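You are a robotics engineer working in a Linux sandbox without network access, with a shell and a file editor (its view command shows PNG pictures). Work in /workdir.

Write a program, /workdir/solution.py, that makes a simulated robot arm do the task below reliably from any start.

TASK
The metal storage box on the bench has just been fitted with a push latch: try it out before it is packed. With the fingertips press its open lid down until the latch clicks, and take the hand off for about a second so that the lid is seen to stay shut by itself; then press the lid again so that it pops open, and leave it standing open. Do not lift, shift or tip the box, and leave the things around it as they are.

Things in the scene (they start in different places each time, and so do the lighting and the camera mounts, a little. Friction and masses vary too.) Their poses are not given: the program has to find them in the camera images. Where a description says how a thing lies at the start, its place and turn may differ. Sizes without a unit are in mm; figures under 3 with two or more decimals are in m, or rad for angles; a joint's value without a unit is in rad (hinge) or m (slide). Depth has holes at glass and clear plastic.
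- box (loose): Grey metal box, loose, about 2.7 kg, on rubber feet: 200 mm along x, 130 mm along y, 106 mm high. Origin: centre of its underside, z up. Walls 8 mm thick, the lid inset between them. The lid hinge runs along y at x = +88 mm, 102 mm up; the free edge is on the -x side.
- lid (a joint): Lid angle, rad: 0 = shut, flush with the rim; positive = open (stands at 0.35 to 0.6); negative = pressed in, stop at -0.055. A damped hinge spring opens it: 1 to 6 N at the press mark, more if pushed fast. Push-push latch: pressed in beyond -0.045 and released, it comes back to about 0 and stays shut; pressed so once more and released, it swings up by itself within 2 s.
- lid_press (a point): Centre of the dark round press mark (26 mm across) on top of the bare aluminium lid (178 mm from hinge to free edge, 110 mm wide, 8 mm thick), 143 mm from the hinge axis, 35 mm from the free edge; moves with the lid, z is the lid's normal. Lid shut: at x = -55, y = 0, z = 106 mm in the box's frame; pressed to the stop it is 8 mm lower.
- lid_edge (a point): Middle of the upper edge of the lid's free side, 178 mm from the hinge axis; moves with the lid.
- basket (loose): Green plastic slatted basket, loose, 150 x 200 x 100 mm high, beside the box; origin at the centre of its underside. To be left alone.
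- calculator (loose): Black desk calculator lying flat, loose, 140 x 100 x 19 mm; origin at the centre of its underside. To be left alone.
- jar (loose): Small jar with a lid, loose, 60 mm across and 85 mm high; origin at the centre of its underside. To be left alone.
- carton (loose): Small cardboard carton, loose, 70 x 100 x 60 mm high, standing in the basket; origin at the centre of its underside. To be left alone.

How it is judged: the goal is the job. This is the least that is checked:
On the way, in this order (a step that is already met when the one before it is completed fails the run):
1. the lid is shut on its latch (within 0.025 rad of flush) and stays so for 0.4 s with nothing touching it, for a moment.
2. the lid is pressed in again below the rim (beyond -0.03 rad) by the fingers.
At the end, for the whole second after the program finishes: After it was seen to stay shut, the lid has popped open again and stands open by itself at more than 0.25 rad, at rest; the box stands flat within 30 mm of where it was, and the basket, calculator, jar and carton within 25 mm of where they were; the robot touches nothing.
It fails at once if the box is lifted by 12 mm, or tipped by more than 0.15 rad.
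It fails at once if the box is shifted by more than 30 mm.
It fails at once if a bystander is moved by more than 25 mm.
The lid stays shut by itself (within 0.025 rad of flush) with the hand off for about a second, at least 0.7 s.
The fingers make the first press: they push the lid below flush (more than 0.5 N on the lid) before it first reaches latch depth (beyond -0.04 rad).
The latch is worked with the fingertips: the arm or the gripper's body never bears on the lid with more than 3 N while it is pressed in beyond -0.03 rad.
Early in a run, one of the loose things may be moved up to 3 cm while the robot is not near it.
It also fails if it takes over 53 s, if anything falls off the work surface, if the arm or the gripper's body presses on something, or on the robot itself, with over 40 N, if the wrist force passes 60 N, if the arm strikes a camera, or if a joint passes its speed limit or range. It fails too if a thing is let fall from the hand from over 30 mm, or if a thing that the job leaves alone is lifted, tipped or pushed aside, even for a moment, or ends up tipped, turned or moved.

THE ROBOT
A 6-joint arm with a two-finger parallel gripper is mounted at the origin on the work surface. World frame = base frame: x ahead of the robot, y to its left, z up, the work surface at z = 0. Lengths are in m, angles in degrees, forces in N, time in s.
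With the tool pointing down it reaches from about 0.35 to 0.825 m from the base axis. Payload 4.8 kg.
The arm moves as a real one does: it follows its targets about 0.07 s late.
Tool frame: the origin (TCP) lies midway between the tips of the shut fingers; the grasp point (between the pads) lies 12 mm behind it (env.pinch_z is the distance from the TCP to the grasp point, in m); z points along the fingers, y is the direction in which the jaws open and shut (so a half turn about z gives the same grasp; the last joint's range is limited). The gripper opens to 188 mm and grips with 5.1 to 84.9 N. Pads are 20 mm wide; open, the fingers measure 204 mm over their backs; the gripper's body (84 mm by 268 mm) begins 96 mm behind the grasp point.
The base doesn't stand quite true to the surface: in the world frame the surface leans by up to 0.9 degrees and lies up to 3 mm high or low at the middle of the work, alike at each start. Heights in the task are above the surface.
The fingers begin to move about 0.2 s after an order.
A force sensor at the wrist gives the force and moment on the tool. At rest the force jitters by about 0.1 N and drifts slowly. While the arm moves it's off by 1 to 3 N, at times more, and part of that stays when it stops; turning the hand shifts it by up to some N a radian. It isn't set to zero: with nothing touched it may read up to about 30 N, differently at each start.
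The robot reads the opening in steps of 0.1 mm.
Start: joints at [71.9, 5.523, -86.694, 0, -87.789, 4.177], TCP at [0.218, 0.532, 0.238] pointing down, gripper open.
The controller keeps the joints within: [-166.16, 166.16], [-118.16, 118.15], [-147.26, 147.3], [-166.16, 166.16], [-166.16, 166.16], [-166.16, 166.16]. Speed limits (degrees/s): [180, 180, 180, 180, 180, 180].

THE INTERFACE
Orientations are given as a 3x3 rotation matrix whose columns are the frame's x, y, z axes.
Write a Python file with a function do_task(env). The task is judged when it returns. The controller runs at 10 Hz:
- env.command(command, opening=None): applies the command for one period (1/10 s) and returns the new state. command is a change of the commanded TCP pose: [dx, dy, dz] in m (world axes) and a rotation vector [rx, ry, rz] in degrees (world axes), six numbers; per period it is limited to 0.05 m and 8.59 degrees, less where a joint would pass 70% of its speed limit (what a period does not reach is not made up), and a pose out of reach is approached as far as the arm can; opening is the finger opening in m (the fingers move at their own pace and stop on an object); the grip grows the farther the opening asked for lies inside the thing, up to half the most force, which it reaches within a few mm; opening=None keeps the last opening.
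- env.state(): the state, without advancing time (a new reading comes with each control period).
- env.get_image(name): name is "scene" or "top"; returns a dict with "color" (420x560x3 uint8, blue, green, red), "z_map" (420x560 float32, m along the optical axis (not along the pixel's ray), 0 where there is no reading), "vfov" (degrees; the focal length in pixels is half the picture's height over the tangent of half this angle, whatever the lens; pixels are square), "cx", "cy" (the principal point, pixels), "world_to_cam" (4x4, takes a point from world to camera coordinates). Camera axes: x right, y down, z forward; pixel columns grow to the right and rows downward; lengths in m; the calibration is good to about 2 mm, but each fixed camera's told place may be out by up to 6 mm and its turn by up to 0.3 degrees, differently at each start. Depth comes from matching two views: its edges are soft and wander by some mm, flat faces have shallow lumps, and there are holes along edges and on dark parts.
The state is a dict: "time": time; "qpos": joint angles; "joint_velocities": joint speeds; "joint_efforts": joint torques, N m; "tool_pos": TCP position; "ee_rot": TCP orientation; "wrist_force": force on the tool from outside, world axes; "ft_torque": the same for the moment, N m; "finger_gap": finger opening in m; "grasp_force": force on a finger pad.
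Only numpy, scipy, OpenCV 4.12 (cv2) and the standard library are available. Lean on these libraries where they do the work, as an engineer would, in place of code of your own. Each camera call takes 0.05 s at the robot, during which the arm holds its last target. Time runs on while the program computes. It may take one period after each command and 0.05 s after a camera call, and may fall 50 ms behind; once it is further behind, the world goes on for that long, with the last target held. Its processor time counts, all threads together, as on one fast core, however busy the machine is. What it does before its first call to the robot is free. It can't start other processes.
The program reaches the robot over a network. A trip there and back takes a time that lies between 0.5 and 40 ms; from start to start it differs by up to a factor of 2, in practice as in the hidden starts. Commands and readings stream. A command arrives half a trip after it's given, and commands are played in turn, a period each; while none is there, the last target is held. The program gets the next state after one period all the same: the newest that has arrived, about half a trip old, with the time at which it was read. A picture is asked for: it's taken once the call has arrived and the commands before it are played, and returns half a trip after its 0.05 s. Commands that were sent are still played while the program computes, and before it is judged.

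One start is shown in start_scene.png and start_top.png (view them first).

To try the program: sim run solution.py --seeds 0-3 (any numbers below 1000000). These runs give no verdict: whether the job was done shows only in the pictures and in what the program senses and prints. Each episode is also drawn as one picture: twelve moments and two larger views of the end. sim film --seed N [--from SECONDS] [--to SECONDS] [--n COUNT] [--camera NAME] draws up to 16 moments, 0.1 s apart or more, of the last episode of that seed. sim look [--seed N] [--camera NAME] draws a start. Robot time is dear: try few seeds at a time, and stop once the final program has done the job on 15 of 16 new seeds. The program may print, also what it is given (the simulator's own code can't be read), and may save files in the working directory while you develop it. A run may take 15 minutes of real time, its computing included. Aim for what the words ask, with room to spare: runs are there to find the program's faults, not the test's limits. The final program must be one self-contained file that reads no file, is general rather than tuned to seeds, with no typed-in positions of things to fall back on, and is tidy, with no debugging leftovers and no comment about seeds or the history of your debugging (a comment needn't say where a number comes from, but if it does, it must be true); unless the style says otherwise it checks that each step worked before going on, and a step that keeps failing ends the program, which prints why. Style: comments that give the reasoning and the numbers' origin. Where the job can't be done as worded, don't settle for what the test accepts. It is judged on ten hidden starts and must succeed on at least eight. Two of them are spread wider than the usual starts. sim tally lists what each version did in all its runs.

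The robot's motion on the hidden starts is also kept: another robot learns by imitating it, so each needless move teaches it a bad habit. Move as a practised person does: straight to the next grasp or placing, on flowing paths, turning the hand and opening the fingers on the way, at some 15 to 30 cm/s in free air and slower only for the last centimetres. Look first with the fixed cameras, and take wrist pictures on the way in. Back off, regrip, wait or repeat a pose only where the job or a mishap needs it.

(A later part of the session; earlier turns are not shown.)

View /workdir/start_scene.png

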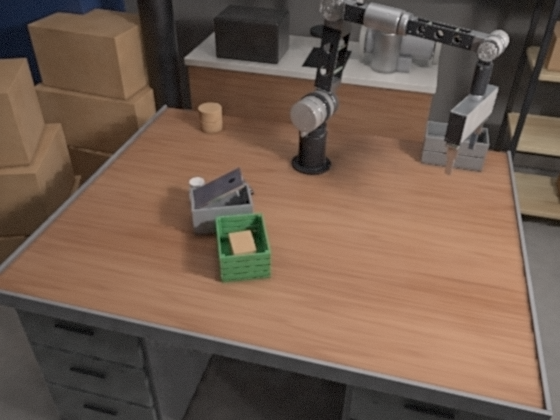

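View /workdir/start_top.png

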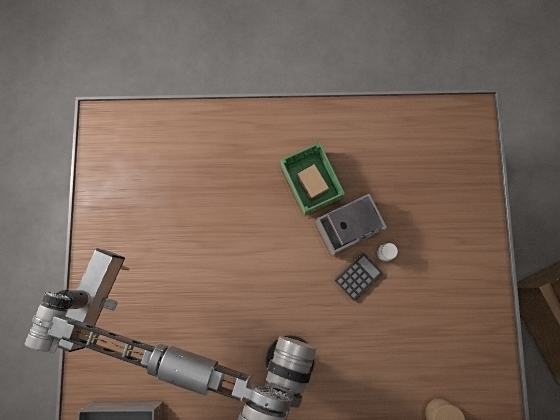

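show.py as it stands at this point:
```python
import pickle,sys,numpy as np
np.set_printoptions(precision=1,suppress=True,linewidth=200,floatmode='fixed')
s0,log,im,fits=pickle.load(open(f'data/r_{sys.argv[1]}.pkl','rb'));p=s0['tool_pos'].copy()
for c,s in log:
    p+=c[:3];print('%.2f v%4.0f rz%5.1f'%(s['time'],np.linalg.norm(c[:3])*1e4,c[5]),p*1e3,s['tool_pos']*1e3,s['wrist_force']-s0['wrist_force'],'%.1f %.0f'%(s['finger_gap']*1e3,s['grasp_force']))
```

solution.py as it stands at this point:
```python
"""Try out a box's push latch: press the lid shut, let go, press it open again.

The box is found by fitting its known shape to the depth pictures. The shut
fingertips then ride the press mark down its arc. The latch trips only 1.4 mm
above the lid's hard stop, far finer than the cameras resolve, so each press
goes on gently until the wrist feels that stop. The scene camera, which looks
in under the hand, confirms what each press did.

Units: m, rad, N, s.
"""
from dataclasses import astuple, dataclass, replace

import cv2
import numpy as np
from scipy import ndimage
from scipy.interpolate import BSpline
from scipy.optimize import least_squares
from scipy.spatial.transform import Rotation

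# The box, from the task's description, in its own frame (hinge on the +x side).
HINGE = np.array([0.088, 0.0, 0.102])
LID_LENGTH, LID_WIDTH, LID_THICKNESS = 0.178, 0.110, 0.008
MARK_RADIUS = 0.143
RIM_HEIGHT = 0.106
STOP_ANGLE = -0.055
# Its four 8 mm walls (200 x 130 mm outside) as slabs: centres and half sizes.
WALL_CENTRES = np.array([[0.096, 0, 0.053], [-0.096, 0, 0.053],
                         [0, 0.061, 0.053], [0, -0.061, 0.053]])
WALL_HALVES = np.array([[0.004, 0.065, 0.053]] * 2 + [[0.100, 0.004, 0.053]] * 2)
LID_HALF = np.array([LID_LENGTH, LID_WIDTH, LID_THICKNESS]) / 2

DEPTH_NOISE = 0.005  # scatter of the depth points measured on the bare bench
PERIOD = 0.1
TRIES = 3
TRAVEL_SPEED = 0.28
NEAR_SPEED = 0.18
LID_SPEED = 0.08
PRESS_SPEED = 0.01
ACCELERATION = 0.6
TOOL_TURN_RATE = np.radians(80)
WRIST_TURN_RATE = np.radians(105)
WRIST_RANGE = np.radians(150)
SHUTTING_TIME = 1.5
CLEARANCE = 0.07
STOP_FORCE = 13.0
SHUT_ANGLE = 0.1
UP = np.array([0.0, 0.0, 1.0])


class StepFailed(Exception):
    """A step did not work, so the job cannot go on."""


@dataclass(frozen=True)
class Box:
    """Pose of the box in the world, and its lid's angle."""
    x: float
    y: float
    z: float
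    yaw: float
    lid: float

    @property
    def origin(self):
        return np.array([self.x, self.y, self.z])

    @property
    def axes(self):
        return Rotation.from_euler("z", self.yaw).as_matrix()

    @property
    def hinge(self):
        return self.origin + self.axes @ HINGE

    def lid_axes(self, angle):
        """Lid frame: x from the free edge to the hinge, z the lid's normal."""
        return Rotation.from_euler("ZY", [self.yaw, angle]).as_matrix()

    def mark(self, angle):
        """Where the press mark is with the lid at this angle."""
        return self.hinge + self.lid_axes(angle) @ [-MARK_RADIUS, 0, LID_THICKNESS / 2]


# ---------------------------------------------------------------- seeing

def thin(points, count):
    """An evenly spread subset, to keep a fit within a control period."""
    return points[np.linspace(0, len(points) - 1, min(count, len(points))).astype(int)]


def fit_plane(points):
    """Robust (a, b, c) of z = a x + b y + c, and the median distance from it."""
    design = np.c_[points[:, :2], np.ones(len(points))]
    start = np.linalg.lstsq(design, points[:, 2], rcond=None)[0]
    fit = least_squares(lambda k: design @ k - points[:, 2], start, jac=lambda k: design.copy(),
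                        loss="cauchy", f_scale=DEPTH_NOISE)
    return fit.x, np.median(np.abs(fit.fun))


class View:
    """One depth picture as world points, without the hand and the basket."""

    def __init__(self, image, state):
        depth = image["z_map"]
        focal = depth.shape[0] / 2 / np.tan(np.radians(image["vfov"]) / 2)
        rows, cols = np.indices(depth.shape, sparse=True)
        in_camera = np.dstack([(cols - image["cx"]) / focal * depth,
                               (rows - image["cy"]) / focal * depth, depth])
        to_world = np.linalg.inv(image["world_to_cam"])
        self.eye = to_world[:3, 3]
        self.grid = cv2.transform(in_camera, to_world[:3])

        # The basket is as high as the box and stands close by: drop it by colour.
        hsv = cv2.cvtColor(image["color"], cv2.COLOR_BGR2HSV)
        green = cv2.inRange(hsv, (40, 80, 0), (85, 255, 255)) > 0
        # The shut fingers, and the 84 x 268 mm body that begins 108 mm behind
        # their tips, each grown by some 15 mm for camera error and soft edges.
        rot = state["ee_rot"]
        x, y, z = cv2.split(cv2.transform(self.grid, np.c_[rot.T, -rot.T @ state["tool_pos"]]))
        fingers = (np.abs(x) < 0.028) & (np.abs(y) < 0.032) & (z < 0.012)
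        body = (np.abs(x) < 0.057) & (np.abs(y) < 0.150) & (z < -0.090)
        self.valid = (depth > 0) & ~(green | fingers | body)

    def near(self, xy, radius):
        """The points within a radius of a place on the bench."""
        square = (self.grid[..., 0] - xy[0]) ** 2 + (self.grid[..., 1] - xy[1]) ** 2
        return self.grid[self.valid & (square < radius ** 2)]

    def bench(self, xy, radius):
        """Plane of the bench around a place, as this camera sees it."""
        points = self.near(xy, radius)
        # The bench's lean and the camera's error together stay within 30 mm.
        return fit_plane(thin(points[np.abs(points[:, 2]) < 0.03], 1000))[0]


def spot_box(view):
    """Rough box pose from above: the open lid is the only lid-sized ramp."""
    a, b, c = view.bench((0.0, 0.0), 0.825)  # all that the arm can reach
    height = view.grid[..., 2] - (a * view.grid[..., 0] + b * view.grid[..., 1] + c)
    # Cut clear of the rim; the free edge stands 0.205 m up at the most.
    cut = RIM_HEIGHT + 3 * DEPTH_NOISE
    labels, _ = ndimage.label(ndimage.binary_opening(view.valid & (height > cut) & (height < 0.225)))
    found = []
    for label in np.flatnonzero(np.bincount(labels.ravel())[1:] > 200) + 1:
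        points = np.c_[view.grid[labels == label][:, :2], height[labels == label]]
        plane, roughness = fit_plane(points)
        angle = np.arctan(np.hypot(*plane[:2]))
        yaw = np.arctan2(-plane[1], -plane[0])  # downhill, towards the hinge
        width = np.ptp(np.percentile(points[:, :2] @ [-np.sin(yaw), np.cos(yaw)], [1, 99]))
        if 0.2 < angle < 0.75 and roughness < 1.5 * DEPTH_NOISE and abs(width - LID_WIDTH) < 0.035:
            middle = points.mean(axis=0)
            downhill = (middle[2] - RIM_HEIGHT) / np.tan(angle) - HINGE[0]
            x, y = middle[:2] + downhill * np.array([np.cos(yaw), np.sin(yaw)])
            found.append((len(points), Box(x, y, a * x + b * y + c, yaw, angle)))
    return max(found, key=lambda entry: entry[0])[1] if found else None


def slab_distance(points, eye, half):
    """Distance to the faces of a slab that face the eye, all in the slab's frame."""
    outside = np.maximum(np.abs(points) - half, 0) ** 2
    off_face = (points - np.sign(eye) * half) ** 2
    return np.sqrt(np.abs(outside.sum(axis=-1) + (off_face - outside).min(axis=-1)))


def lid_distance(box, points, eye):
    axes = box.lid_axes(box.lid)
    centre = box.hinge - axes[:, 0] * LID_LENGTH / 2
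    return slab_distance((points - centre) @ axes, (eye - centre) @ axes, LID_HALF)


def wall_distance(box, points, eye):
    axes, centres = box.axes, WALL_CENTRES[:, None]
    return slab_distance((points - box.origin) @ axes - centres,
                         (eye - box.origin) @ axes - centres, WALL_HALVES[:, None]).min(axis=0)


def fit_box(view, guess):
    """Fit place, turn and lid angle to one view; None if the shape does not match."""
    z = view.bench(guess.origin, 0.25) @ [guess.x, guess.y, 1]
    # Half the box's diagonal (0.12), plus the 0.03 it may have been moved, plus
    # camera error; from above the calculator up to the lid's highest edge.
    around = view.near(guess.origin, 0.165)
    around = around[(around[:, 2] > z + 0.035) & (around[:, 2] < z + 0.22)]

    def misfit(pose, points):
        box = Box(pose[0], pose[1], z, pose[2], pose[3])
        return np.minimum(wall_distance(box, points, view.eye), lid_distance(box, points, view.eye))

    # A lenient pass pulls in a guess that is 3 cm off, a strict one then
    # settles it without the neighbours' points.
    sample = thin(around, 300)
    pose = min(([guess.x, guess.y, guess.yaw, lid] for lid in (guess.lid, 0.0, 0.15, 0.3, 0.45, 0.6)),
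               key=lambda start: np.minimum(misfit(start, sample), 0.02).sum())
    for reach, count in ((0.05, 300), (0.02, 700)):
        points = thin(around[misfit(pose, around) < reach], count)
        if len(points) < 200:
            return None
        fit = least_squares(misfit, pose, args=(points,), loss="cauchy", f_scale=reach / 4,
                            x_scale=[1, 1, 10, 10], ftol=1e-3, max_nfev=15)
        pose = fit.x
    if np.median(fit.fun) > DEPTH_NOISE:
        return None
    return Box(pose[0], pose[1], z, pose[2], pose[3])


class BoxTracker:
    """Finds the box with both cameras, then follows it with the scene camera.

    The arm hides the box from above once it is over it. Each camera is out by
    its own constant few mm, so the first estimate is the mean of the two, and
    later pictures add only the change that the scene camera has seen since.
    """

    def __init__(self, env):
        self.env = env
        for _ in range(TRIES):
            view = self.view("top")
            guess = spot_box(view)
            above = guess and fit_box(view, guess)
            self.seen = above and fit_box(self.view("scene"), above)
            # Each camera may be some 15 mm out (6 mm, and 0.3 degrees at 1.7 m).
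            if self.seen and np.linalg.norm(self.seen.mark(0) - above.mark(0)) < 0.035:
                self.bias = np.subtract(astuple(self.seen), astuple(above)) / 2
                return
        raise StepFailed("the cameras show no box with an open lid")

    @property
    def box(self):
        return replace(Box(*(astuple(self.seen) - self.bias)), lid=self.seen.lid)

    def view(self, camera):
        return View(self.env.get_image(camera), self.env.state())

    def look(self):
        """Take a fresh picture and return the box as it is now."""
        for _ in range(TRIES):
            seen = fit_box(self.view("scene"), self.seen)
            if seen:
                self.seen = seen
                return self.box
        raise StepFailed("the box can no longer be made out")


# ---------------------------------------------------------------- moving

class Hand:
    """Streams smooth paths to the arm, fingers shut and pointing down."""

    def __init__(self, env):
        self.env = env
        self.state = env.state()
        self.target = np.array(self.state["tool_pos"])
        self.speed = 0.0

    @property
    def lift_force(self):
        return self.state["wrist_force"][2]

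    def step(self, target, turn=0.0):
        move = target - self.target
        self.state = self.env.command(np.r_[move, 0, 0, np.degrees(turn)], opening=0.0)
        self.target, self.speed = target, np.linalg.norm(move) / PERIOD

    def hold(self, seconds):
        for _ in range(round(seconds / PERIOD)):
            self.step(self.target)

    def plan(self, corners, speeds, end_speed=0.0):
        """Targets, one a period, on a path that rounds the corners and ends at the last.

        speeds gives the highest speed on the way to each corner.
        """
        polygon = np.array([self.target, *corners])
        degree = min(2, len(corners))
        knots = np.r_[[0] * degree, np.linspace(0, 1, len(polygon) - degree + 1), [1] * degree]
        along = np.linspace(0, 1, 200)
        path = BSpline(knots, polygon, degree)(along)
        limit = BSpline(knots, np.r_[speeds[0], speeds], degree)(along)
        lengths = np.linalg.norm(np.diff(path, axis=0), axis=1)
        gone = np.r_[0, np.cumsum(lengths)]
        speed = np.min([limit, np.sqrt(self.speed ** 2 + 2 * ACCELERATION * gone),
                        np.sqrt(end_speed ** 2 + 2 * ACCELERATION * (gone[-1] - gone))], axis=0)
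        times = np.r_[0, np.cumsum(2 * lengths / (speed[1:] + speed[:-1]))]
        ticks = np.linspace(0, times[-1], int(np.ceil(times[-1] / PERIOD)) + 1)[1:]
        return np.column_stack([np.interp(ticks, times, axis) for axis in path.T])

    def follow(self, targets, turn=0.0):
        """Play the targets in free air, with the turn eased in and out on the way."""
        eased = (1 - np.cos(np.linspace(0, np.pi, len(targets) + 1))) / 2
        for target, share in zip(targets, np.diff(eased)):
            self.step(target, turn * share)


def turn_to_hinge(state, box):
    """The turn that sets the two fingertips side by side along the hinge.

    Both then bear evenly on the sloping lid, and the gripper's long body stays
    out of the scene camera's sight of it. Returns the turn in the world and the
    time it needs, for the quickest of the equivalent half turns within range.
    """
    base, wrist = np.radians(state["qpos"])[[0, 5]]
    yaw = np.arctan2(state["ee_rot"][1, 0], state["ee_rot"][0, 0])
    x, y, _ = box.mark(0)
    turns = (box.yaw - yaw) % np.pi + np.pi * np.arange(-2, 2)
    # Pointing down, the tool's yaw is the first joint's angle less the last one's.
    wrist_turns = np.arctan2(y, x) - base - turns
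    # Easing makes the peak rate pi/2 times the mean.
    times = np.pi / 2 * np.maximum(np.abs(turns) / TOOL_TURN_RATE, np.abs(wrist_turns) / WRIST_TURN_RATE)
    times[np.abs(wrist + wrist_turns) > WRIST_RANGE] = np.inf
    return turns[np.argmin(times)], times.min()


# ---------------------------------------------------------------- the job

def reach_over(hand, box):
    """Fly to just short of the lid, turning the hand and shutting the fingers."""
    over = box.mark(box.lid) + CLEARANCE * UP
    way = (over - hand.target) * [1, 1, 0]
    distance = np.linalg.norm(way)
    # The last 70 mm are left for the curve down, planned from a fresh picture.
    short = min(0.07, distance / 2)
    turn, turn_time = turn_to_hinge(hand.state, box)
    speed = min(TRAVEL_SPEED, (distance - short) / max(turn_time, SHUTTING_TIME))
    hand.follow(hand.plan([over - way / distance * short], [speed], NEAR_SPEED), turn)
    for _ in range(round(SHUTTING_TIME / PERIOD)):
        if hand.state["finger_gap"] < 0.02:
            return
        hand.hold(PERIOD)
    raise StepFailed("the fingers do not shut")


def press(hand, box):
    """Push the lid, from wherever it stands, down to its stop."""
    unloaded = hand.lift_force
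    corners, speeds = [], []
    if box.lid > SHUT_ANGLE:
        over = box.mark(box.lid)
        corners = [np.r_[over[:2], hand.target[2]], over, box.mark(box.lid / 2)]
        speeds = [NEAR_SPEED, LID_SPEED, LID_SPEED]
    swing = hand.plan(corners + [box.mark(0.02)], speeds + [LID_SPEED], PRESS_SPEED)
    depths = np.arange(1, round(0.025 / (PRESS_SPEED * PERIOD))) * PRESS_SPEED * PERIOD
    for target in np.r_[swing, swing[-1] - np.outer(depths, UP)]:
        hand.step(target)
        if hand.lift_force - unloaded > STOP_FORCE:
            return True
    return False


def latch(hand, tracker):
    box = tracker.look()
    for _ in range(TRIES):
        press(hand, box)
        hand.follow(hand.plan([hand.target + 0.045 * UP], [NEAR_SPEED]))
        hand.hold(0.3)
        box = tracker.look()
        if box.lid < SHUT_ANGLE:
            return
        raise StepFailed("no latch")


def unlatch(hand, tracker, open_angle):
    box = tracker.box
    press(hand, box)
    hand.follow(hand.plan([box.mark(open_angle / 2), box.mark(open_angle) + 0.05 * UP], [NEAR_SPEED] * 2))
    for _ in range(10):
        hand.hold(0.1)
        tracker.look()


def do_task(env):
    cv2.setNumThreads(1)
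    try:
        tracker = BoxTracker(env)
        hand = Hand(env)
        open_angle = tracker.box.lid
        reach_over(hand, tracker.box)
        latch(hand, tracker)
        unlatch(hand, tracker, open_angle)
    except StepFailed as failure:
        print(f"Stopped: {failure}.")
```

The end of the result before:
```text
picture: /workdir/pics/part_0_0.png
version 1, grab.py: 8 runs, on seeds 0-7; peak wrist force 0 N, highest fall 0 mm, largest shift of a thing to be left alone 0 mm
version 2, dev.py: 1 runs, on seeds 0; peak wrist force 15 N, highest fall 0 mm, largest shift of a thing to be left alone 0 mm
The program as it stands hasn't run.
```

```bash
cd /workdir; cat > solution.py <<'E'
"""Try out a box's push latch: press the lid shut, let go, press it open again.

The box is found by fitting its known shape to the depth pictures. The shut
fingertips then ride the press mark down its arc. The latch trips only 1.4 mm
above the lid's stop (0.01 rad at 143 mm), far finer than the cameras resolve,
so each press goes on gently until the wrist feels that stop. The scene camera,
which looks in under the hand, confirms what each press did.

Units: m, rad, N, s.
"""
from collections import deque
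from dataclasses import astuple, dataclass, replace

import cv2
import numpy as np
from scipy import ndimage
from scipy.interpolate import BSpline
from scipy.optimize import least_squares
from scipy.spatial.transform import Rotation

# The box, from the task's description, in its own frame (hinge on the +x side).
HINGE = np.array([0.088, 0.0, 0.102])
LID_LENGTH, LID_WIDTH, LID_THICKNESS = 0.178, 0.110, 0.008
LID_HALF = np.array([LID_LENGTH, LID_WIDTH, LID_THICKNESS]) / 2
MARK_RADIUS = 0.143     # from the hinge axis to the press mark
RIM_HEIGHT = 0.106
EDGE_HEIGHT = 0.206     # of the free edge at the widest stated angle, 0.6 rad
STROKE = 0.008          # of the mark, from flush down to the stop
SWING_TIME = 2.0        # the released lid is up within this time
OPEN_ANGLE = 0.25       # above this the task counts the lid as open
# The four 8 mm walls (200 x 130 mm outside) as slabs: centres and half sizes.
WALL_CENTRES = np.array([[0.096, 0, 0.053], [-0.096, 0, 0.053],
                         [0, 0.061, 0.053], [0, -0.061, 0.053]])
WALL_HALVES = np.array([[0.004, 0.065, 0.053]] * 2 + [[0.100, 0.004, 0.053]] * 2)

# The robot and its sensors.
PERIOD = 0.1
REACH = 0.825
TOOL_TURN_RATE = np.radians(80)    # the controller clips at 85.9 degrees/s
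WRIST_TURN_RATE = np.radians(105)  # and any joint at 70% of 180 degrees/s
WRIST_RANGE = np.radians(150)      # the last joint ends at 166 degrees
SHUTTING_TIME = 1.1                # measured, from wide open, delay included
DEPTH_NOISE = 0.005                # measured scatter of the points on the bench

# The motion.
FREE_SPEED = 0.28       # the task asks for 0.15 to 0.30 in free air
CURVE_SPEED = 0.18      # into the curve down to the lid
LID_SPEED = 0.08        # the hinge's damping was measured to add about 1 N here
# Against the stop the force was measured to grow by some 3 N per commanded mm,
# so at 2 mm a period a press ends far below the wrist's limit of 60 N.
PRESS_SPEED = 0.02
ACCELERATION = 0.6      # up to full speed in about half a second
# Height of the approach over the open lid's mark. The free edge is up to 20 mm
# higher than the mark, which leaves 50 mm.
CLEARANCE = 0.07
# More than the lid's spring (up to 6 N), its damping (1 N) and the sensor's
# error in motion (3 N) can make together, so the lid must be on its stop.
STOP_FORCE = 13.0
# The hand waits this far above the shut lid. An unlatched lid follows it up to
# about 0.25 rad, which SHUT_ANGLE tells safely from a latched one at 0.
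HAND_OFF_HEIGHT = 0.036
SHUT_ANGLE = 0.1
# Rising, the picture and coming back down keep the hand off for about a second
# already; this pause adds a margin and lets the arm settle for the picture.
HAND_OFF_PAUSE = 0.2
TRIES = 3

UP = np.array([0.0, 0.0, 1.0])


class StepFailed(Exception):
    """A step did not work, so the job cannot go on."""


@dataclass(frozen=True)
class Box:
    """Pose of the box in the world, and its lid's angle."""
    x: float
    y: float
    z: float
    yaw: float
    lid: float

    @property
    def origin(self):
        return np.array([self.x, self.y, self.z])

    @property
    def axes(self):
        return Rotation.from_euler("z", self.yaw).as_matrix()

    @property
    def hinge(self):
        return self.origin + self.axes @ HINGE

    def lid_axes(self, angle):
        """Lid frame: x from the free edge to the hinge, z the lid's normal."""
        return Rotation.from_euler("ZY", [self.yaw, angle]).as_matrix()

    def mark(self, angle):
        """Where the press mark is with the lid at this angle."""
        return self.hinge + self.lid_axes(angle) @ [-MARK_RADIUS, 0, LID_THICKNESS / 2]


# ---------------------------------------------------------------- seeing

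def thin(points, count):
    """An evenly spread subset, to keep a fit within a control period."""
    return points[np.linspace(0, len(points) - 1, min(count, len(points))).astype(int)]


def fit_plane(points):
    """Robust (a, b, c) of z = a x + b y + c, and the median distance from it."""
    design = np.c_[points[:, :2], np.ones(len(points))]
    start = np.linalg.lstsq(design, points[:, 2], rcond=None)[0]
    fit = least_squares(lambda k: design @ k - points[:, 2], start,
                        loss="cauchy", f_scale=DEPTH_NOISE, ftol=1e-4)
    return fit.x, np.median(np.abs(fit.fun))


class View:
    """One depth picture as world points, without the hand and the basket."""

    def __init__(self, image, state):
        depth = image["z_map"]
        focal = depth.shape[0] / 2 / np.tan(np.radians(image["vfov"]) / 2)
        rows, cols = np.indices(depth.shape, sparse=True)
        in_camera = np.dstack([(cols - image["cx"]) / focal * depth,
                               (rows - image["cy"]) / focal * depth, depth])
        to_world = np.linalg.inv(image["world_to_cam"])
        self.eye = to_world[:3, 3]
        self.grid = cv2.transform(in_camera, to_world[:3])

        # The basket is as high as the box and stands close by: drop it by colour.
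        hsv = cv2.cvtColor(image["color"], cv2.COLOR_BGR2HSV)
        green = cv2.inRange(hsv, (40, 80, 0), (85, 255, 255)) > 0
        # The shut fingers, and the 84 x 268 mm body that begins 108 mm behind
        # their tips, each grown by some 15 mm for camera error and soft edges.
        to_tool = state["ee_rot"].T @ np.c_[np.eye(3), -state["tool_pos"]]
        x, y, z = cv2.split(cv2.transform(self.grid, to_tool))
        fingers = (np.abs(x) < 0.028) & (np.abs(y) < 0.032) & (z < 0.012)
        body = (np.abs(x) < 0.057) & (np.abs(y) < 0.150) & (z < -0.090)
        self.valid = (depth > 0) & ~(green | fingers | body)

    def within(self, place, radius):
        """Mask of the points within a radius of a place on the bench."""
        square = (self.grid[..., 0] - place[0]) ** 2 + (self.grid[..., 1] - place[1]) ** 2
        return self.valid & (square < radius ** 2)

    def bench(self, place, radius):
        """Plane of the bench around a place, as this camera sees it."""
        points = self.grid[self.within(place, radius)]
        # 30 mm allows for the bench's lean and the camera's error together.
        return fit_plane(thin(points[np.abs(points[:, 2]) < 0.03], 1000))[0]


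def spot_box(view):
    """Rough pose of the box, or None: its open lid is the only lid-sized ramp."""
    a, b, c = view.bench((0, 0), REACH)
    height = view.grid @ [-a, -b, 1] - c
    # Above the rim and its noise, the lid stands free of all its neighbours.
    tall = (height > RIM_HEIGHT + 3 * DEPTH_NOISE) & (height < EDGE_HEIGHT + 3 * DEPTH_NOISE)
    tall &= view.within((0, 0), REACH + LID_LENGTH)
    labels, _ = ndimage.label(ndimage.binary_opening(tall))
    sizes = np.bincount(labels[labels > 0])
    # Largest first. From above the lid covers about 1000 pixels; specks are skipped.
    for label in sorted(np.flatnonzero(sizes > 150), key=lambda k: -sizes[k]):
        points = np.c_[view.grid[labels == label][:, :2], height[labels == label]]
        plane, roughness = fit_plane(points)
        angle = np.arctan(np.hypot(*plane[:2]))
        yaw = np.arctan2(-plane[1], -plane[0])  # downhill, towards the hinge
        width = np.ptp(np.percentile(points[:, :2] @ [-np.sin(yaw), np.cos(yaw)], [1, 99]))
        # The stated slope (0.35 to 0.6) and width, with room for soft edges.
        if 0.2 < angle < 0.75 and abs(width - LID_WIDTH) < 0.035 and roughness < 1.5 * DEPTH_NOISE:
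            middle = points.mean(axis=0)
            to_origin = (middle[2] - RIM_HEIGHT) / np.tan(angle) - HINGE[0]
            x, y = middle[:2] + to_origin * np.array([np.cos(yaw), np.sin(yaw)])
            return Box(x, y, a * x + b * y + c, yaw, angle)
    return None


def slab_distance(points, eye, half):
    """Distance to those faces of a slab that are on the eye's side, in the slab's frame."""
    outside = np.maximum(np.abs(points) - half, 0) ** 2
    off_face = (points - np.sign(eye) * half) ** 2
    return np.sqrt(np.abs(outside.sum(axis=-1) + (off_face - outside).min(axis=-1)))


def box_distance(box, points, eye):
    """Distance from each point to the nearest of the four walls and the lid."""
    axes, centres = box.axes, WALL_CENTRES[:, None]
    walls = slab_distance((points - box.origin) @ axes - centres,
                          (eye - box.origin) @ axes - centres, WALL_HALVES[:, None])
    axes = box.lid_axes(box.lid)
    centre = box.hinge - axes[:, 0] * LID_LENGTH / 2
    lid = slab_distance((points - centre) @ axes, (eye - centre) @ axes, LID_HALF)
    return np.minimum(walls.min(axis=0), lid)


def fit_box(view, guess):
    """Fit place, turn and lid angle to one view; None if the shape does not match."""
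    z = view.bench(guess.origin, 0.25) @ [guess.x, guess.y, 1]
    # Half the box's diagonal (0.12), plus the 0.03 it may have been moved, plus
    # camera error; from above the 19 mm calculator up to the lid's highest edge.
    around = view.grid[view.within(guess.origin, 0.165)]
    height = around[:, 2] - z
    around = around[(height > 0.035) & (height < EDGE_HEIGHT + 3 * DEPTH_NOISE)]

    def box_at(pose):
        return Box(pose[0], pose[1], z, pose[2], pose[3])

    def misfit(pose, points):
        return box_distance(box_at(pose), points, view.eye)

    # The lid may have swung anywhere since the guess: start at its best angle.
    sample = thin(around, 300)
    pose = min(([guess.x, guess.y, guess.yaw, lid] for lid in np.linspace(0, 0.6, 5)),
               key=lambda start: np.minimum(misfit(start, sample), 0.02).sum())
    # A lenient pass pulls in a guess that is 3 cm off; a strict one then
    # settles it without the neighbours' points.
    for gate, count in ((0.05, 300), (0.02, 700)):
        points = thin(around[misfit(pose, around) < gate], count)
        if len(points) < 300:  # the whole box gives some 2000
            return None
        fit = least_squares(misfit, pose, args=(points,), loss="cauchy", f_scale=gate / 4,
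                            x_scale=[1, 1, 10, 10], ftol=1e-3, max_nfev=15)
        pose = fit.x
    return box_at(pose) if np.median(fit.fun) < 1.5 * DEPTH_NOISE else None


class BoxTracker:
    """Finds the box with both cameras, then follows it with the scene camera.

    The arm hides the box from above once it is over it. Each camera is out by
    its own constant few mm, so the first estimate is the mean of the two, and
    later pictures add only the change that the scene camera has seen since.
    """

    def __init__(self, env):
        self.env = env
        for _ in range(TRIES):
            top, scene = self.view("top"), self.view("scene")
            guess = spot_box(top) or spot_box(scene)
            above = guess and fit_box(top, guess)
            self.seen = above and fit_box(scene, above)
            # They must agree, but each may be 15 mm out (6 mm, and 0.3 degrees
            # at 1.7 m) and each fit another 5 mm.
            if self.seen and np.linalg.norm(self.seen.mark(0) - above.mark(0)) < 0.04:
                self.bias = np.subtract(astuple(self.seen), astuple(above)) / 2
                return
        raise StepFailed("the cameras show no box with an open lid")

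    @property
    def box(self):
        return replace(Box(*(astuple(self.seen) - self.bias)), lid=self.seen.lid)

    def view(self, camera):
        return View(self.env.get_image(camera), self.env.state())

    def look(self):
        """Take a fresh picture and return the box as it is now."""
        for _ in range(TRIES):
            seen = fit_box(self.view("scene"), self.seen)
            if seen:
                self.seen = seen
                return self.box
        raise StepFailed("the box can no longer be made out")


# ---------------------------------------------------------------- moving

class Hand:
    """Streams smooth paths to the arm, with the fingers shut and pointing down."""

    def __init__(self, env):
        self.env = env
        self.state = env.state()
        self.target = np.array(self.state["tool_pos"])
        self.speed = 0.0
        self.turns = deque()            # shares of a turn still to be played
        self.forces = deque(maxlen=7)   # the latest upward forces on the tool

    def step(self, target):
        move = target - self.target
        turn = self.turns.popleft() if self.turns else 0.0
        self.state = self.env.command(np.r_[move, 0, 0, np.degrees(turn)], opening=0.0)
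        self.target, self.speed = target, np.linalg.norm(move) / PERIOD
        self.forces.append(self.state["wrist_force"][2])
        # At full speed the arm trails by about a period's travel, 28 mm.
        if np.linalg.norm(self.state["tool_pos"] - target) > 0.06:
            raise StepFailed("the arm does not follow its path")

    def follow(self, targets):
        for target in targets:
            self.step(target)

    def hold(self, seconds):
        self.follow([self.target] * round(seconds / PERIOD))

    def start_turn(self, angle, seconds):
        """Spread a turn about the vertical, eased in and out, over the coming moves."""
        phase = np.linspace(0, np.pi, int(np.ceil(seconds / PERIOD)) + 1)
        self.turns.extend(np.diff(angle * (1 - np.cos(phase)) / 2))

    def plan(self, corners, speeds, end_speed=0.0):
        """Targets, one a period, on a path that rounds the corners and ends at the last.

        speeds gives the highest speed on the way to each corner.
        """
        polygon = np.array([self.target, *corners])
        degree = min(2, len(corners))
        knots = np.r_[[0] * degree, np.linspace(0, 1, len(polygon) - degree + 1), [1] * degree]
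        along = np.linspace(0, 1, 200)
        path = BSpline(knots, polygon, degree)(along)
        limit = BSpline(knots, np.r_[speeds[0], speeds], degree)(along)
        lengths = np.linalg.norm(np.diff(path, axis=0), axis=1)
        gone = np.r_[0, np.cumsum(lengths)]
        speed = np.min([limit, np.sqrt(self.speed ** 2 + 2 * ACCELERATION * gone),
                        np.sqrt(end_speed ** 2 + 2 * ACCELERATION * (gone[-1] - gone))], axis=0)
        times = np.r_[0, np.cumsum(2 * lengths / (speed[1:] + speed[:-1]))]
        ticks = np.linspace(0, times[-1], int(np.ceil(times[-1] / PERIOD)) + 1)[1:]
        return np.column_stack([np.interp(ticks, times, axis) for axis in path.T])

    def rise_to(self, z):
        self.follow(self.plan([np.r_[self.target[:2], z]], [FREE_SPEED]))

    def press(self, corners, speeds):
        """From free air along a path, then slowly on down until something is firm.

        Returns where that was, or None if nothing firm was met.
        """
        # The sensor has no true zero; a median rides out its jolts in motion.
        unloaded = np.median(self.forces)
        path = self.plan(corners, speeds, PRESS_SPEED)
        # The stop should lie 11 mm below the path's end; 15 more for camera error.
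        pace = PRESS_SPEED * PERIOD
        depths = np.arange(pace, 0.027, pace)
        for target in np.r_[path, path[-1] - np.outer(depths, UP)]:
            self.step(target)
            if self.forces[-1] - unloaded > STOP_FORCE:
                # The arm yields under load, so its true height is the measured one.
                return np.r_[target[:2], self.state["tool_pos"][2]]
        return None


def turn_to_hinge(state, box):
    """The turn that sets the two fingertips side by side along the hinge.

    Both then bear evenly on the sloping lid, and the gripper's long body does
    not hide the lid from the scene camera. Returns the turn and the time it
    needs, for the quickest of the equivalent half turns that is within range.
    """
    base, wrist = np.radians(state["qpos"])[[0, 5]]
    yaw = np.arctan2(state["ee_rot"][1, 0], state["ee_rot"][0, 0])
    x, y, _ = box.mark(0)
    turns = (box.yaw - yaw) % np.pi + np.pi * np.arange(-2, 2)
    # Pointing down, the tool's yaw is the first joint's angle less the last one's.
    wrist_turns = np.arctan2(y, x) - base - turns
    # Easing makes the peak rate pi/2 times the mean.
    times = np.pi / 2 * np.maximum(np.abs(turns) / TOOL_TURN_RATE,
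                                   np.abs(wrist_turns) / WRIST_TURN_RATE)
    times[np.abs(wrist + wrist_turns) > WRIST_RANGE] = np.inf
    return turns[np.argmin(times)], times.min()


# ---------------------------------------------------------------- the job

def reach_over(hand, box):
    """Fly to just short of the lid, turning the hand and shutting the fingers.

    The last 70 mm are left for the curve down, which is planned on the move
    from a fresh picture: the box may be shifted until the hand is near it.
    """
    over = box.mark(box.lid) + CLEARANCE * UP
    way = (over - hand.target) * [1, 1, 0]
    end = over - way * min(0.07 / np.linalg.norm(way), 0.5)
    # Bow the path outwards if it would pass near the arm's inner reach (0.35).
    middle = (hand.target + end) / 2
    middle[:2] *= max(1, 0.46 / np.linalg.norm(middle[:2]))
    # The turn may run on for half a second of that curve, still clear of the lid.
    turn, turn_time = turn_to_hinge(hand.state, box)
    least_time = max(turn_time - 0.5, SHUTTING_TIME)
    speed = min(FREE_SPEED, np.linalg.norm(end - hand.target) / least_time)
    path = hand.plan([middle, end], [speed, speed], CURVE_SPEED)
    hand.start_turn(turn, max(turn_time, len(path) * PERIOD))
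    hand.follow(path)
    for _ in range(round(SHUTTING_TIME / PERIOD)):
        if hand.state["finger_gap"] < 0.02:  # shut within the next period
            return
        hand.hold(PERIOD)
    raise StepFailed("the fingers do not shut")


def let_lid_rise(hand, tracker):
    """Lift the fingertips 25 mm clear of the lid's sweep, and look once it is at rest."""
    released = hand.state["time"]
    hand.rise_to(tracker.box.z + EDGE_HEIGHT + 0.025)
    hand.hold(released + SWING_TIME - hand.state["time"])
    return tracker.look()


def press_shut(hand, tracker):
    """Latch the lid and see it stay shut, hand off. Returns where its stop was felt."""
    box = tracker.look()
    for _ in range(TRIES):
        # Come down on the mark and follow its arc, so the fingertips do not rub
        # along the lid; slow down for the press from 3 mm above flush.
        mark = box.mark(box.lid)
        corners = [np.r_[mark[:2], hand.target[2]], mark,
                   box.mark(box.lid / 2), box.mark(0) + 0.003 * UP]
        stop = hand.press(corners, [CURVE_SPEED] + [LID_SPEED] * 3)
        # Anything firm higher than camera error (15 mm) explains is not the stop.
        if stop is None or stop[2] > box.mark(0)[2] - STROKE + 0.015:
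            fault = "the lid's stop is not where it should be"
        else:
            hand.rise_to(stop[2] + STROKE + HAND_OFF_HEIGHT)
            hand.hold(HAND_OFF_PAUSE)
            if tracker.look().lid < SHUT_ANGLE:
                return stop
            fault = "the latch does not hold the lid"
        box = let_lid_rise(hand, tracker)
    raise StepFailed(f"{fault} after {TRIES} presses")


def press_open(hand, tracker, stop):
    """Press the same spot again and see the lid stand open, clear of the hand."""
    for _ in range(TRIES):
        # The lid's height is now known by touch: go briskly to 3 mm above it.
        hand.press([stop + (STROKE + 0.003) * UP], [CURVE_SPEED])
        angle = let_lid_rise(hand, tracker).lid
        if angle > OPEN_ANGLE:
            return angle
        if angle > SHUT_ANGLE:  # it is unlatched: another press would only shut it
            raise StepFailed(f"the lid came up to {angle:.2f} rad only")
    raise StepFailed(f"the latch does not let go after {TRIES} presses")


def do_task(env):
    cv2.setNumThreads(1)  # every thread's time counts against the control period
    try:
        tracker = BoxTracker(env)
        hand = Hand(env)
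        reach_over(hand, tracker.box)
        stop = press_shut(hand, tracker)
        angle = press_open(hand, tracker, stop)
    except StepFailed as failure:
        print(f"Stopped: {failure}.")
    else:
        print(f"The latch works: the lid stayed shut and now stands open at {angle:.2f} rad.")
E
cat > summ.py <<'E'
import pickle,sys,re,numpy as np
np.set_printoptions(precision=3,suppress=True,linewidth=220)
txt=open(sys.argv[1]).read()
for blk in re.split(r'(?m)^(?=seed \d+: )',txt):
    m=re.search(r'log (\w+)',blk)
    if not m: print(blk); continue
    s0,log,im,fits=pickle.load(open(f'data/r_{m[1]}.pkl','rb'))
    t=np.array([s['time'] for c,s in log]);z=np.array([s['tool_pos'][2] for c,s in log]);F=np.array([s['wrist_force'][2] for c,s in log])-s0['wrist_force'][2]
    f=np.array([x if x else [np.nan]*5 for x in fits]);tm=im[3][2]['time']
    z1,z2=z[t<tm].min(),z[t>tm].min();tt=np.arange(t[t<tm][z[t<tm].argmin()],t[t>tm][z[t>tm].argmin()],.01)
    off=(np.interp(tt,t,z)>z1+.0095).sum()*.01
    pre=F[(t<tm)&(z>z1+.003)&(t<tt[0])].max()
    print(blk.split('\n')[0],re.search(r'\{.*\}',blk)[0],m[1],re.search(r'(The latch works|Stopped.*)',blk)[0])
    print('    box',f[0,:4],'camdiff',(f[1]-f[0])[:3],'lid',f[:,4],'shift mm',(np.linalg.norm(np.diff(f[1:,:2],axis=0),axis=1)*1e3).round(),'stop err %.1f %.1f off %.2f preF %.1f'%((z1-f[:2,2].mean()-.098)*1e3,(z2-z1)*1e3,off,pre))
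E
cat solution.py hook.py > dev.py; sim run dev.py --seeds 1-5 > o1.txt; python3 summ.py o1.txt; python3 show.py 706c5d
```

```text

seed 1: ran (9.69 s, 0.07 s of it while the program computed) {'wrist_N': 17.17, 'joint_speed': 0.21} 5219da The latch works
    box [ 0.523  0.252  0.004 -1.801] camdiff [ 0.001 -0.011 -0.005] lid [ 0.476  0.447  0.467 -0.004  0.342] shift mm [1. 4. 3.] stop err 0.9 0.2 off 1.27 preF 4.9
seed 2: ran (11.32 s, 0.11 s of it while the program computed) {'wrist_N': 18.71, 'joint_speed': 0.37} 9b2909 The latch works
    box [ 0.637 -0.078  0.005  2.228] camdiff [-0.016  0.006 -0.01 ] lid [ 0.512  0.493  0.505 -0.006  0.325] shift mm [2. 2. 2.] stop err -1.2 -0.6 off 1.27 preF 5.7
seed 3: ran (10.64 s, 0.12 s of it while the program computed) {'wrist_N': 17.08, 'joint_speed': 0.19} db04ee The latch works
    box [ 0.515 -0.011  0.004 -2.75 ] camdiff [-0.008  0.007 -0.002] lid [ 0.448  0.398  0.407 -0.001  0.323] shift mm [2. 2. 2.] stop err -3.1 0.1 off 1.31 preF 5.4
seed 4: ran (10.54 s, 0.12 s of it while the program computed) {'wrist_N': 18.03, 'joint_speed': 0.2} 29437e The latch works
    box [ 0.523  0.008 -0.003 -0.386] camdiff [-0.001 -0.006  0.012] lid [ 0.502  0.489  0.484 -0.025  0.317] shift mm [2. 0. 1.] stop err -3.4 0.1 off 1.27 preF 5.5
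seed 5: ran (10.0 s, 0.17 s of it while the program computed) {'wrist_N': 17.87, 'joint_speed': 0.48} 706c5d The latch works
    box [0.508 0.311 0.004 2.271] camdiff [-0.002 -0.008  0.006] lid [ 0.414  0.41   0.411 -0.011  0.329] shift mm [1. 2. 1.] stop err -4.5 0.5 off 1.32 preF 6.1
0.29 v  30 rz  0.5 [219.3 531.8 238.1] [217.1 533.6 238.5] [-0.3  0.1 -0.4] 188.2 0
0.39 v  86 rz  1.6 [226.0 526.3 238.2] [218.2 533.2 240.3] [-1.8  1.4  0.8] 188.2 0
0.49 v 145 rz  2.6 [237.2 517.2 238.2] [226.7 527.2 241.7] [-1.6  1.7 -0.6] 176.6 0
0.59 v 203 rz  3.5 [252.9 504.4 238.3] [239.2 517.1 241.8] [-1.3  0.2 -0.4] 154.1 0
0.69 v 259 rz  4.3 [273.0 488.0 238.4] [256.3 503.4 241.9] [-0.0 -0.7  0.1] 130.1 0
0.79 v 275 rz  4.9 [294.3 470.6 238.5] [277.0 486.8 242.1] [ 0.3  1.5 -0.4] 105.9 0
0.89 v 275 rz  5.4 [315.6 453.2 238.6] [298.7 469.5 242.3] [ 1.2  1.3 -0.6] 81.7 0
0.99 v 275 rz  5.7 [336.9 435.8 238.7] [320.3 452.1 242.4] [-2.9  1.9  2.0] 57.5 0
1.09 v 275 rz  5.8 [358.3 418.5 238.8] [342.0 434.9 242.5] [-2.5 -0.1  1.8] 33.3 0
1.19 v 275 rz  5.7 [379.6 401.1 238.8] [363.3 417.2 242.5] [-1.9  1.2  1.2] 9.4 0
1.29 v 275 rz  5.4 [400.9 383.7 238.9] [383.7 398.5 242.5] [-0.0  0.7  0.5] 1.1 0
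1.39 v 275 rz  4.9 [422.2 366.3 239.0] [404.6 380.7 242.7] [ 0.5 -2.3  0.4] 0.5 0
1.49 v 275 rz  4.3 [443.5 348.9 239.1] [426.1 363.6 243.0] [-0.3 -0.5  0.5] 0.5 0
1.59 v 261 rz  3.5 [463.8 332.4 239.2] [447.3 346.5 243.1] [ 0.3  0.9 -0.2] 0.5 0
1.69 v 206 rz  2.6 [479.7 319.4 239.3] [467.3 330.2 243.1] [ 0.1 -0.2 -0.3] 0.5 0
1.86 v 178 rz  1.6 [493.6 308.3 238.7] [481.9 315.2 243.3] [ 1.6 -4.0  1.3] 0.5 0
1.96 v 176 rz  0.5 [507.2 297.5 236.4] [495.2 305.8 241.9] [-0.7 -0.2  1.5] 0.5 0
2.06 v 170 rz  0.0 [519.9 287.3 231.4] [510.9 292.5 239.0] [ 2.5 -2.4  1.6] 0.5 0
2.16 v 160 rz  0.0 [530.2 279.1 222.3] [523.2 283.8 232.3] [ 0.6 -0.7  1.8] 0.5 0
2.26 v 143 rz  0.0 [534.9 275.3 209.4] [533.9 277.0 222.3] [ 1.0 -1.6  0.3] 0.5 0
2.36 v 126 rz  0.0 [535.2 275.0 196.8] [537.8 274.5 209.6] [-0.5 -1.4  0.2] 0.5 0
2.46 v 110 rz  0.0 [535.5 274.8 185.8] [537.1 274.4 195.9] [-0.9 -1.2  0.5] 0.5 0
2.56 v  98 rz  0.0 [535.9 274.2 176.0] [536.7 274.2 184.3] [ 0.5 -0.9 -0.4] 0.5 0
2.66 v  88 rz  0.0 [536.6 273.4 167.3] [536.8 273.9 174.4] [-0.5  0.8  3.3] 0.5 2
2.76 v  82 rz  0.0 [537.7 272.2 159.2] [538.9 271.6 166.8] [ 1.0 -1.7  3.5] 0.5 1
2.86 v  79 rz  0.0 [539.3 270.4 151.7] [540.7 269.4 158.6] [ 0.6 -0.8  3.5] 0.5 2
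2.96 v  79 rz  0.0 [540.6 268.8 144.1] [542.4 267.5 150.9] [ 3.2 -1.9  4.4] 0.5 2
3.06 v  79 rz  0.0 [541.7 267.5 136.3] [543.7 265.9 143.1] [ 3.1 -1.6  4.4] 0.5 2
3.16 v  79 rz  0.0 [542.7 266.4 128.6] [544.9 264.6 135.3] [ 3.7 -2.0  5.2] 0.5 2
3.26 v  79 rz  0.0 [543.6 265.4 120.8] [545.7 263.6 127.4] [ 3.4 -0.3  6.1] 0.5 2
3.36 v  49 rz  0.0 [544.1 264.9 115.9] [546.0 263.1 120.2] [4.6 0.4 4.4] 0.5 2
3.46 v  20 rz  0.0 [544.1 264.9 113.9] [545.6 262.8 115.8] [ 3.1 -0.6  3.7] 0.5 2
3.56 v  20 rz  0.0 [544.1 264.9 111.9] [545.5 262.8 113.9] [ 4.3 -0.7  4.5] 0.5 2
3.66 v  20 rz  0.0 [544.1 264.9 109.9] [545.6 262.7 112.0] [ 4.0 -0.2  4.1] 0.5 2
3.76 v  20 rz  0.0 [544.1 264.9 107.9] [545.5 262.7 110.0] [ 4.2 -1.0  4.9] 0.5 2
3.86 v  20 rz  0.0 [544.1 264.9 105.9] [545.5 262.7 108.0] [ 4.5 -0.8  4.9] 0.5 3
3.96 v  20 rz  0.0 [544.1 264.9 103.9] [545.5 262.7 106.0] [ 4.2 -0.7  5.5] 0.5 3
4.06 v  20 rz  0.0 [544.1 264.9 101.9] [545.5 262.8 104.0] [ 4.3 -0.5  5.9] 0.5 3
4.16 v  20 rz  0.0 [544.1 264.9  99.9] [545.5 262.8 102.1] [ 3.7 -0.4  6.3] 0.5 4
4.26 v  20 rz  0.0 [544.1 264.9  97.9] [545.6 262.8 101.2] [ 2.0 -0.6 12.4] 0.5 6
4.36 v  20 rz  0.0 [544.1 264.9  95.9] [545.6 262.9 100.5] [ 0.5 -1.3 17.5] 0.5 9
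4.46 v  42 rz  0.0 [544.1 264.9 100.1] [545.6 262.9 100.2] [ 0.3 -1.1 18.0] 0.5 9
4.56 v  90 rz  0.0 [544.1 264.9 109.1] [545.5 262.8 100.9] [ 4.3  0.6 10.3] 0.5 5
4.66 v 136 rz  0.0 [544.1 264.9 122.8] [539.9 263.2 104.7] [ 0.7 -0.1 -1.7] 0.5 1
4.76 v 120 rz  0.0 [544.1 264.9 134.8] [538.0 264.5 118.3] [-0.8  0.8  0.2] 0.5 0
4.86 v  72 rz  0.0 [544.1 264.9 142.0] [540.2 267.8 132.6] [-1.3  0.9  1.6] 0.5 0
4.96 v  24 rz  0.0 [544.1 264.9 144.4] [542.1 267.0 140.6] [-0.4 -0.1  0.7] 0.5 0
5.06 v   0 rz  0.0 [544.1 264.9 144.4] [543.1 265.5 143.2] [-0.0  0.3  0.4] 0.5 0
5.16 v   0 rz  0.0 [544.1 264.9 144.4] [543.7 264.3 143.5] [ 0.5 -0.2  0.2] 0.5 0
5.38 v  23 rz  0.0 [544.1 264.9 142.1] [544.6 263.3 144.1] [-0.2 -0.1 -0.2] 0.5 0
5.47 v  69 rz  0.0 [544.1 264.9 135.2] [545.5 263.5 144.0] [ 0.0 -0.4  0.5] 0.5 0
5.58 v 111 rz  0.0 [544.1 264.9 124.1] [547.3 264.5 138.3] [ 1.3 -0.2  1.3] 0.5 0
5.67 v  87 rz  0.0 [544.1 264.9 115.5] [546.3 264.0 125.8] [-0.2 -1.5 -1.2] 0.5 0
5.78 v  41 rz  0.0 [544.1 264.9 111.4] [545.3 263.4 116.6] [-0.2 -0.1 -0.4] 0.5 0
5.88 v  20 rz  0.0 [544.1 264.9 109.4] [545.2 263.4 112.4] [-0.4 -0.8  0.2] 0.5 0
5.97 v  20 rz  0.0 [544.1 264.9 107.4] [545.3 263.4 110.0] [-0.1 -0.3  0.9] 0.5 1
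6.08 v  20 rz  0.0 [544.1 264.9 105.4] [545.3 263.4 109.1] [-0.2 -0.4  5.9] 0.5 3
6.17 v  20 rz  0.0 [544.1 264.9 103.4] [545.4 263.4 106.8] [-0.1 -0.4  5.3] 0.5 3
6.28 v  20 rz  0.0 [544.1 264.9 101.4] [545.4 263.4 104.8] [-0.7  0.6  5.3] 0.5 3
6.38 v  20 rz  0.0 [544.1 264.9  99.4] [545.4 263.5 102.8] [-0.5  0.6  5.7] 0.5 3
6.47 v  20 rz  0.0 [544.1 264.9  97.4] [545.4 263.5 101.6] [-0.8  0.8  9.8] 0.5 5
6.58 v  20 rz  0.0 [544.1 264.9  95.4] [545.3 263.5 101.0] [-0.9  1.0 14.4] 0.5 7
6.67 v  46 rz  0.0 [544.1 264.9 100.0] [545.3 263.5 100.7] [-0.9  1.1 15.0] 0.5 7
6.78 v  99 rz  0.0 [544.1 264.9 109.9] [545.3 263.5 101.3] [-1.1  0.6  7.8] 0.5 4
6.88 v 152 rz  0.0 [544.1 264.9 125.1] [543.2 262.1 107.4] [ 0.4  0.7 -2.5] 0.5 0
6.97 v 206 rz  0.0 [544.1 264.9 145.6] [542.2 261.5 124.6] [-0.1 -0.4 -1.8] 0.5 0
7.08 v 255 rz  0.0 [544.1 264.9 171.1] [543.5 262.3 147.2] [-0.8 -0.8 -0.8] 0.5 0
7.17 v 240 rz  0.0 [544.1 264.9 195.1] [544.1 262.6 172.7] [-2.2  1.0  1.2] 0.5 0
7.28 v 187 rz  0.0 [544.1 264.9 213.7] [544.5 262.9 195.7] [ 0.4 -1.3  2.3] 0.5 0
7.38 v 133 rz  0.0 [544.1 264.9 227.1] [544.6 262.9 213.1] [ 0.8 -0.4  0.4] 0.5 0
7.47 v  80 rz  0.0 [544.1 264.9 235.1] [544.7 263.0 226.2] [ 0.9 -0.5  0.8] 0.5 0
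7.58 v  27 rz  0.0 [544.1 264.9 237.7] [544.9 263.1 234.1] [-0.2 -0.6  0.5] 0.5 0
7.67 v   0 rz  0.0 [544.1 264.9 237.7] [544.9 263.1 236.7] [-0.1 -0.4  0.1] 0.5 0
7.78 v   0 rz  0.0 [544.1 264.9 237.7] [544.8 263.1 237.0] [-0.1 -0.4 -0.1] 0.5 0
7.88 v   0 rz  0.0 [544.1 264.9 237.7] [544.9 263.1 237.3] [-0.0 -0.7 -0.2] 0.5 0
7.97 v   0 rz  0.0 [544.1 264.9 237.7] [544.9 263.1 237.7] [ 0.0 -0.3 -0.1] 0.5 0
8.07 v   0 rz  0.0 [544.1 264.9 237.7] [545.0 263.2 237.9] [ 0.0 -0.4 -0.1] 0.5 0
8.18 v   0 rz  0.0 [544.1 264.9 237.7] [545.0 263.2 237.9] [-0.1 -0.4 -0.2] 0.5 0
8.28 v   0 rz  0.0 [544.1 264.9 237.7] [545.0 263.2 238.0] [-0.1 -0.2 -0.2] 0.5 0
8.38 v   0 rz  0.0 [544.1 264.9 237.7] [545.0 263.2 238.0] [-0.1 -0.4 -0.4] 0.5 0
8.47 v   0 rz  0.0 [544.1 264.9 237.7] [545.0 263.2 238.1] [-0.1 -0.2 -0.1] 0.5 0
8.57 v   0 rz  0.0 [544.1 264.9 237.7] [545.0 263.2 238.1] [-0.0 -0.2 -0.1] 0.5 0
```

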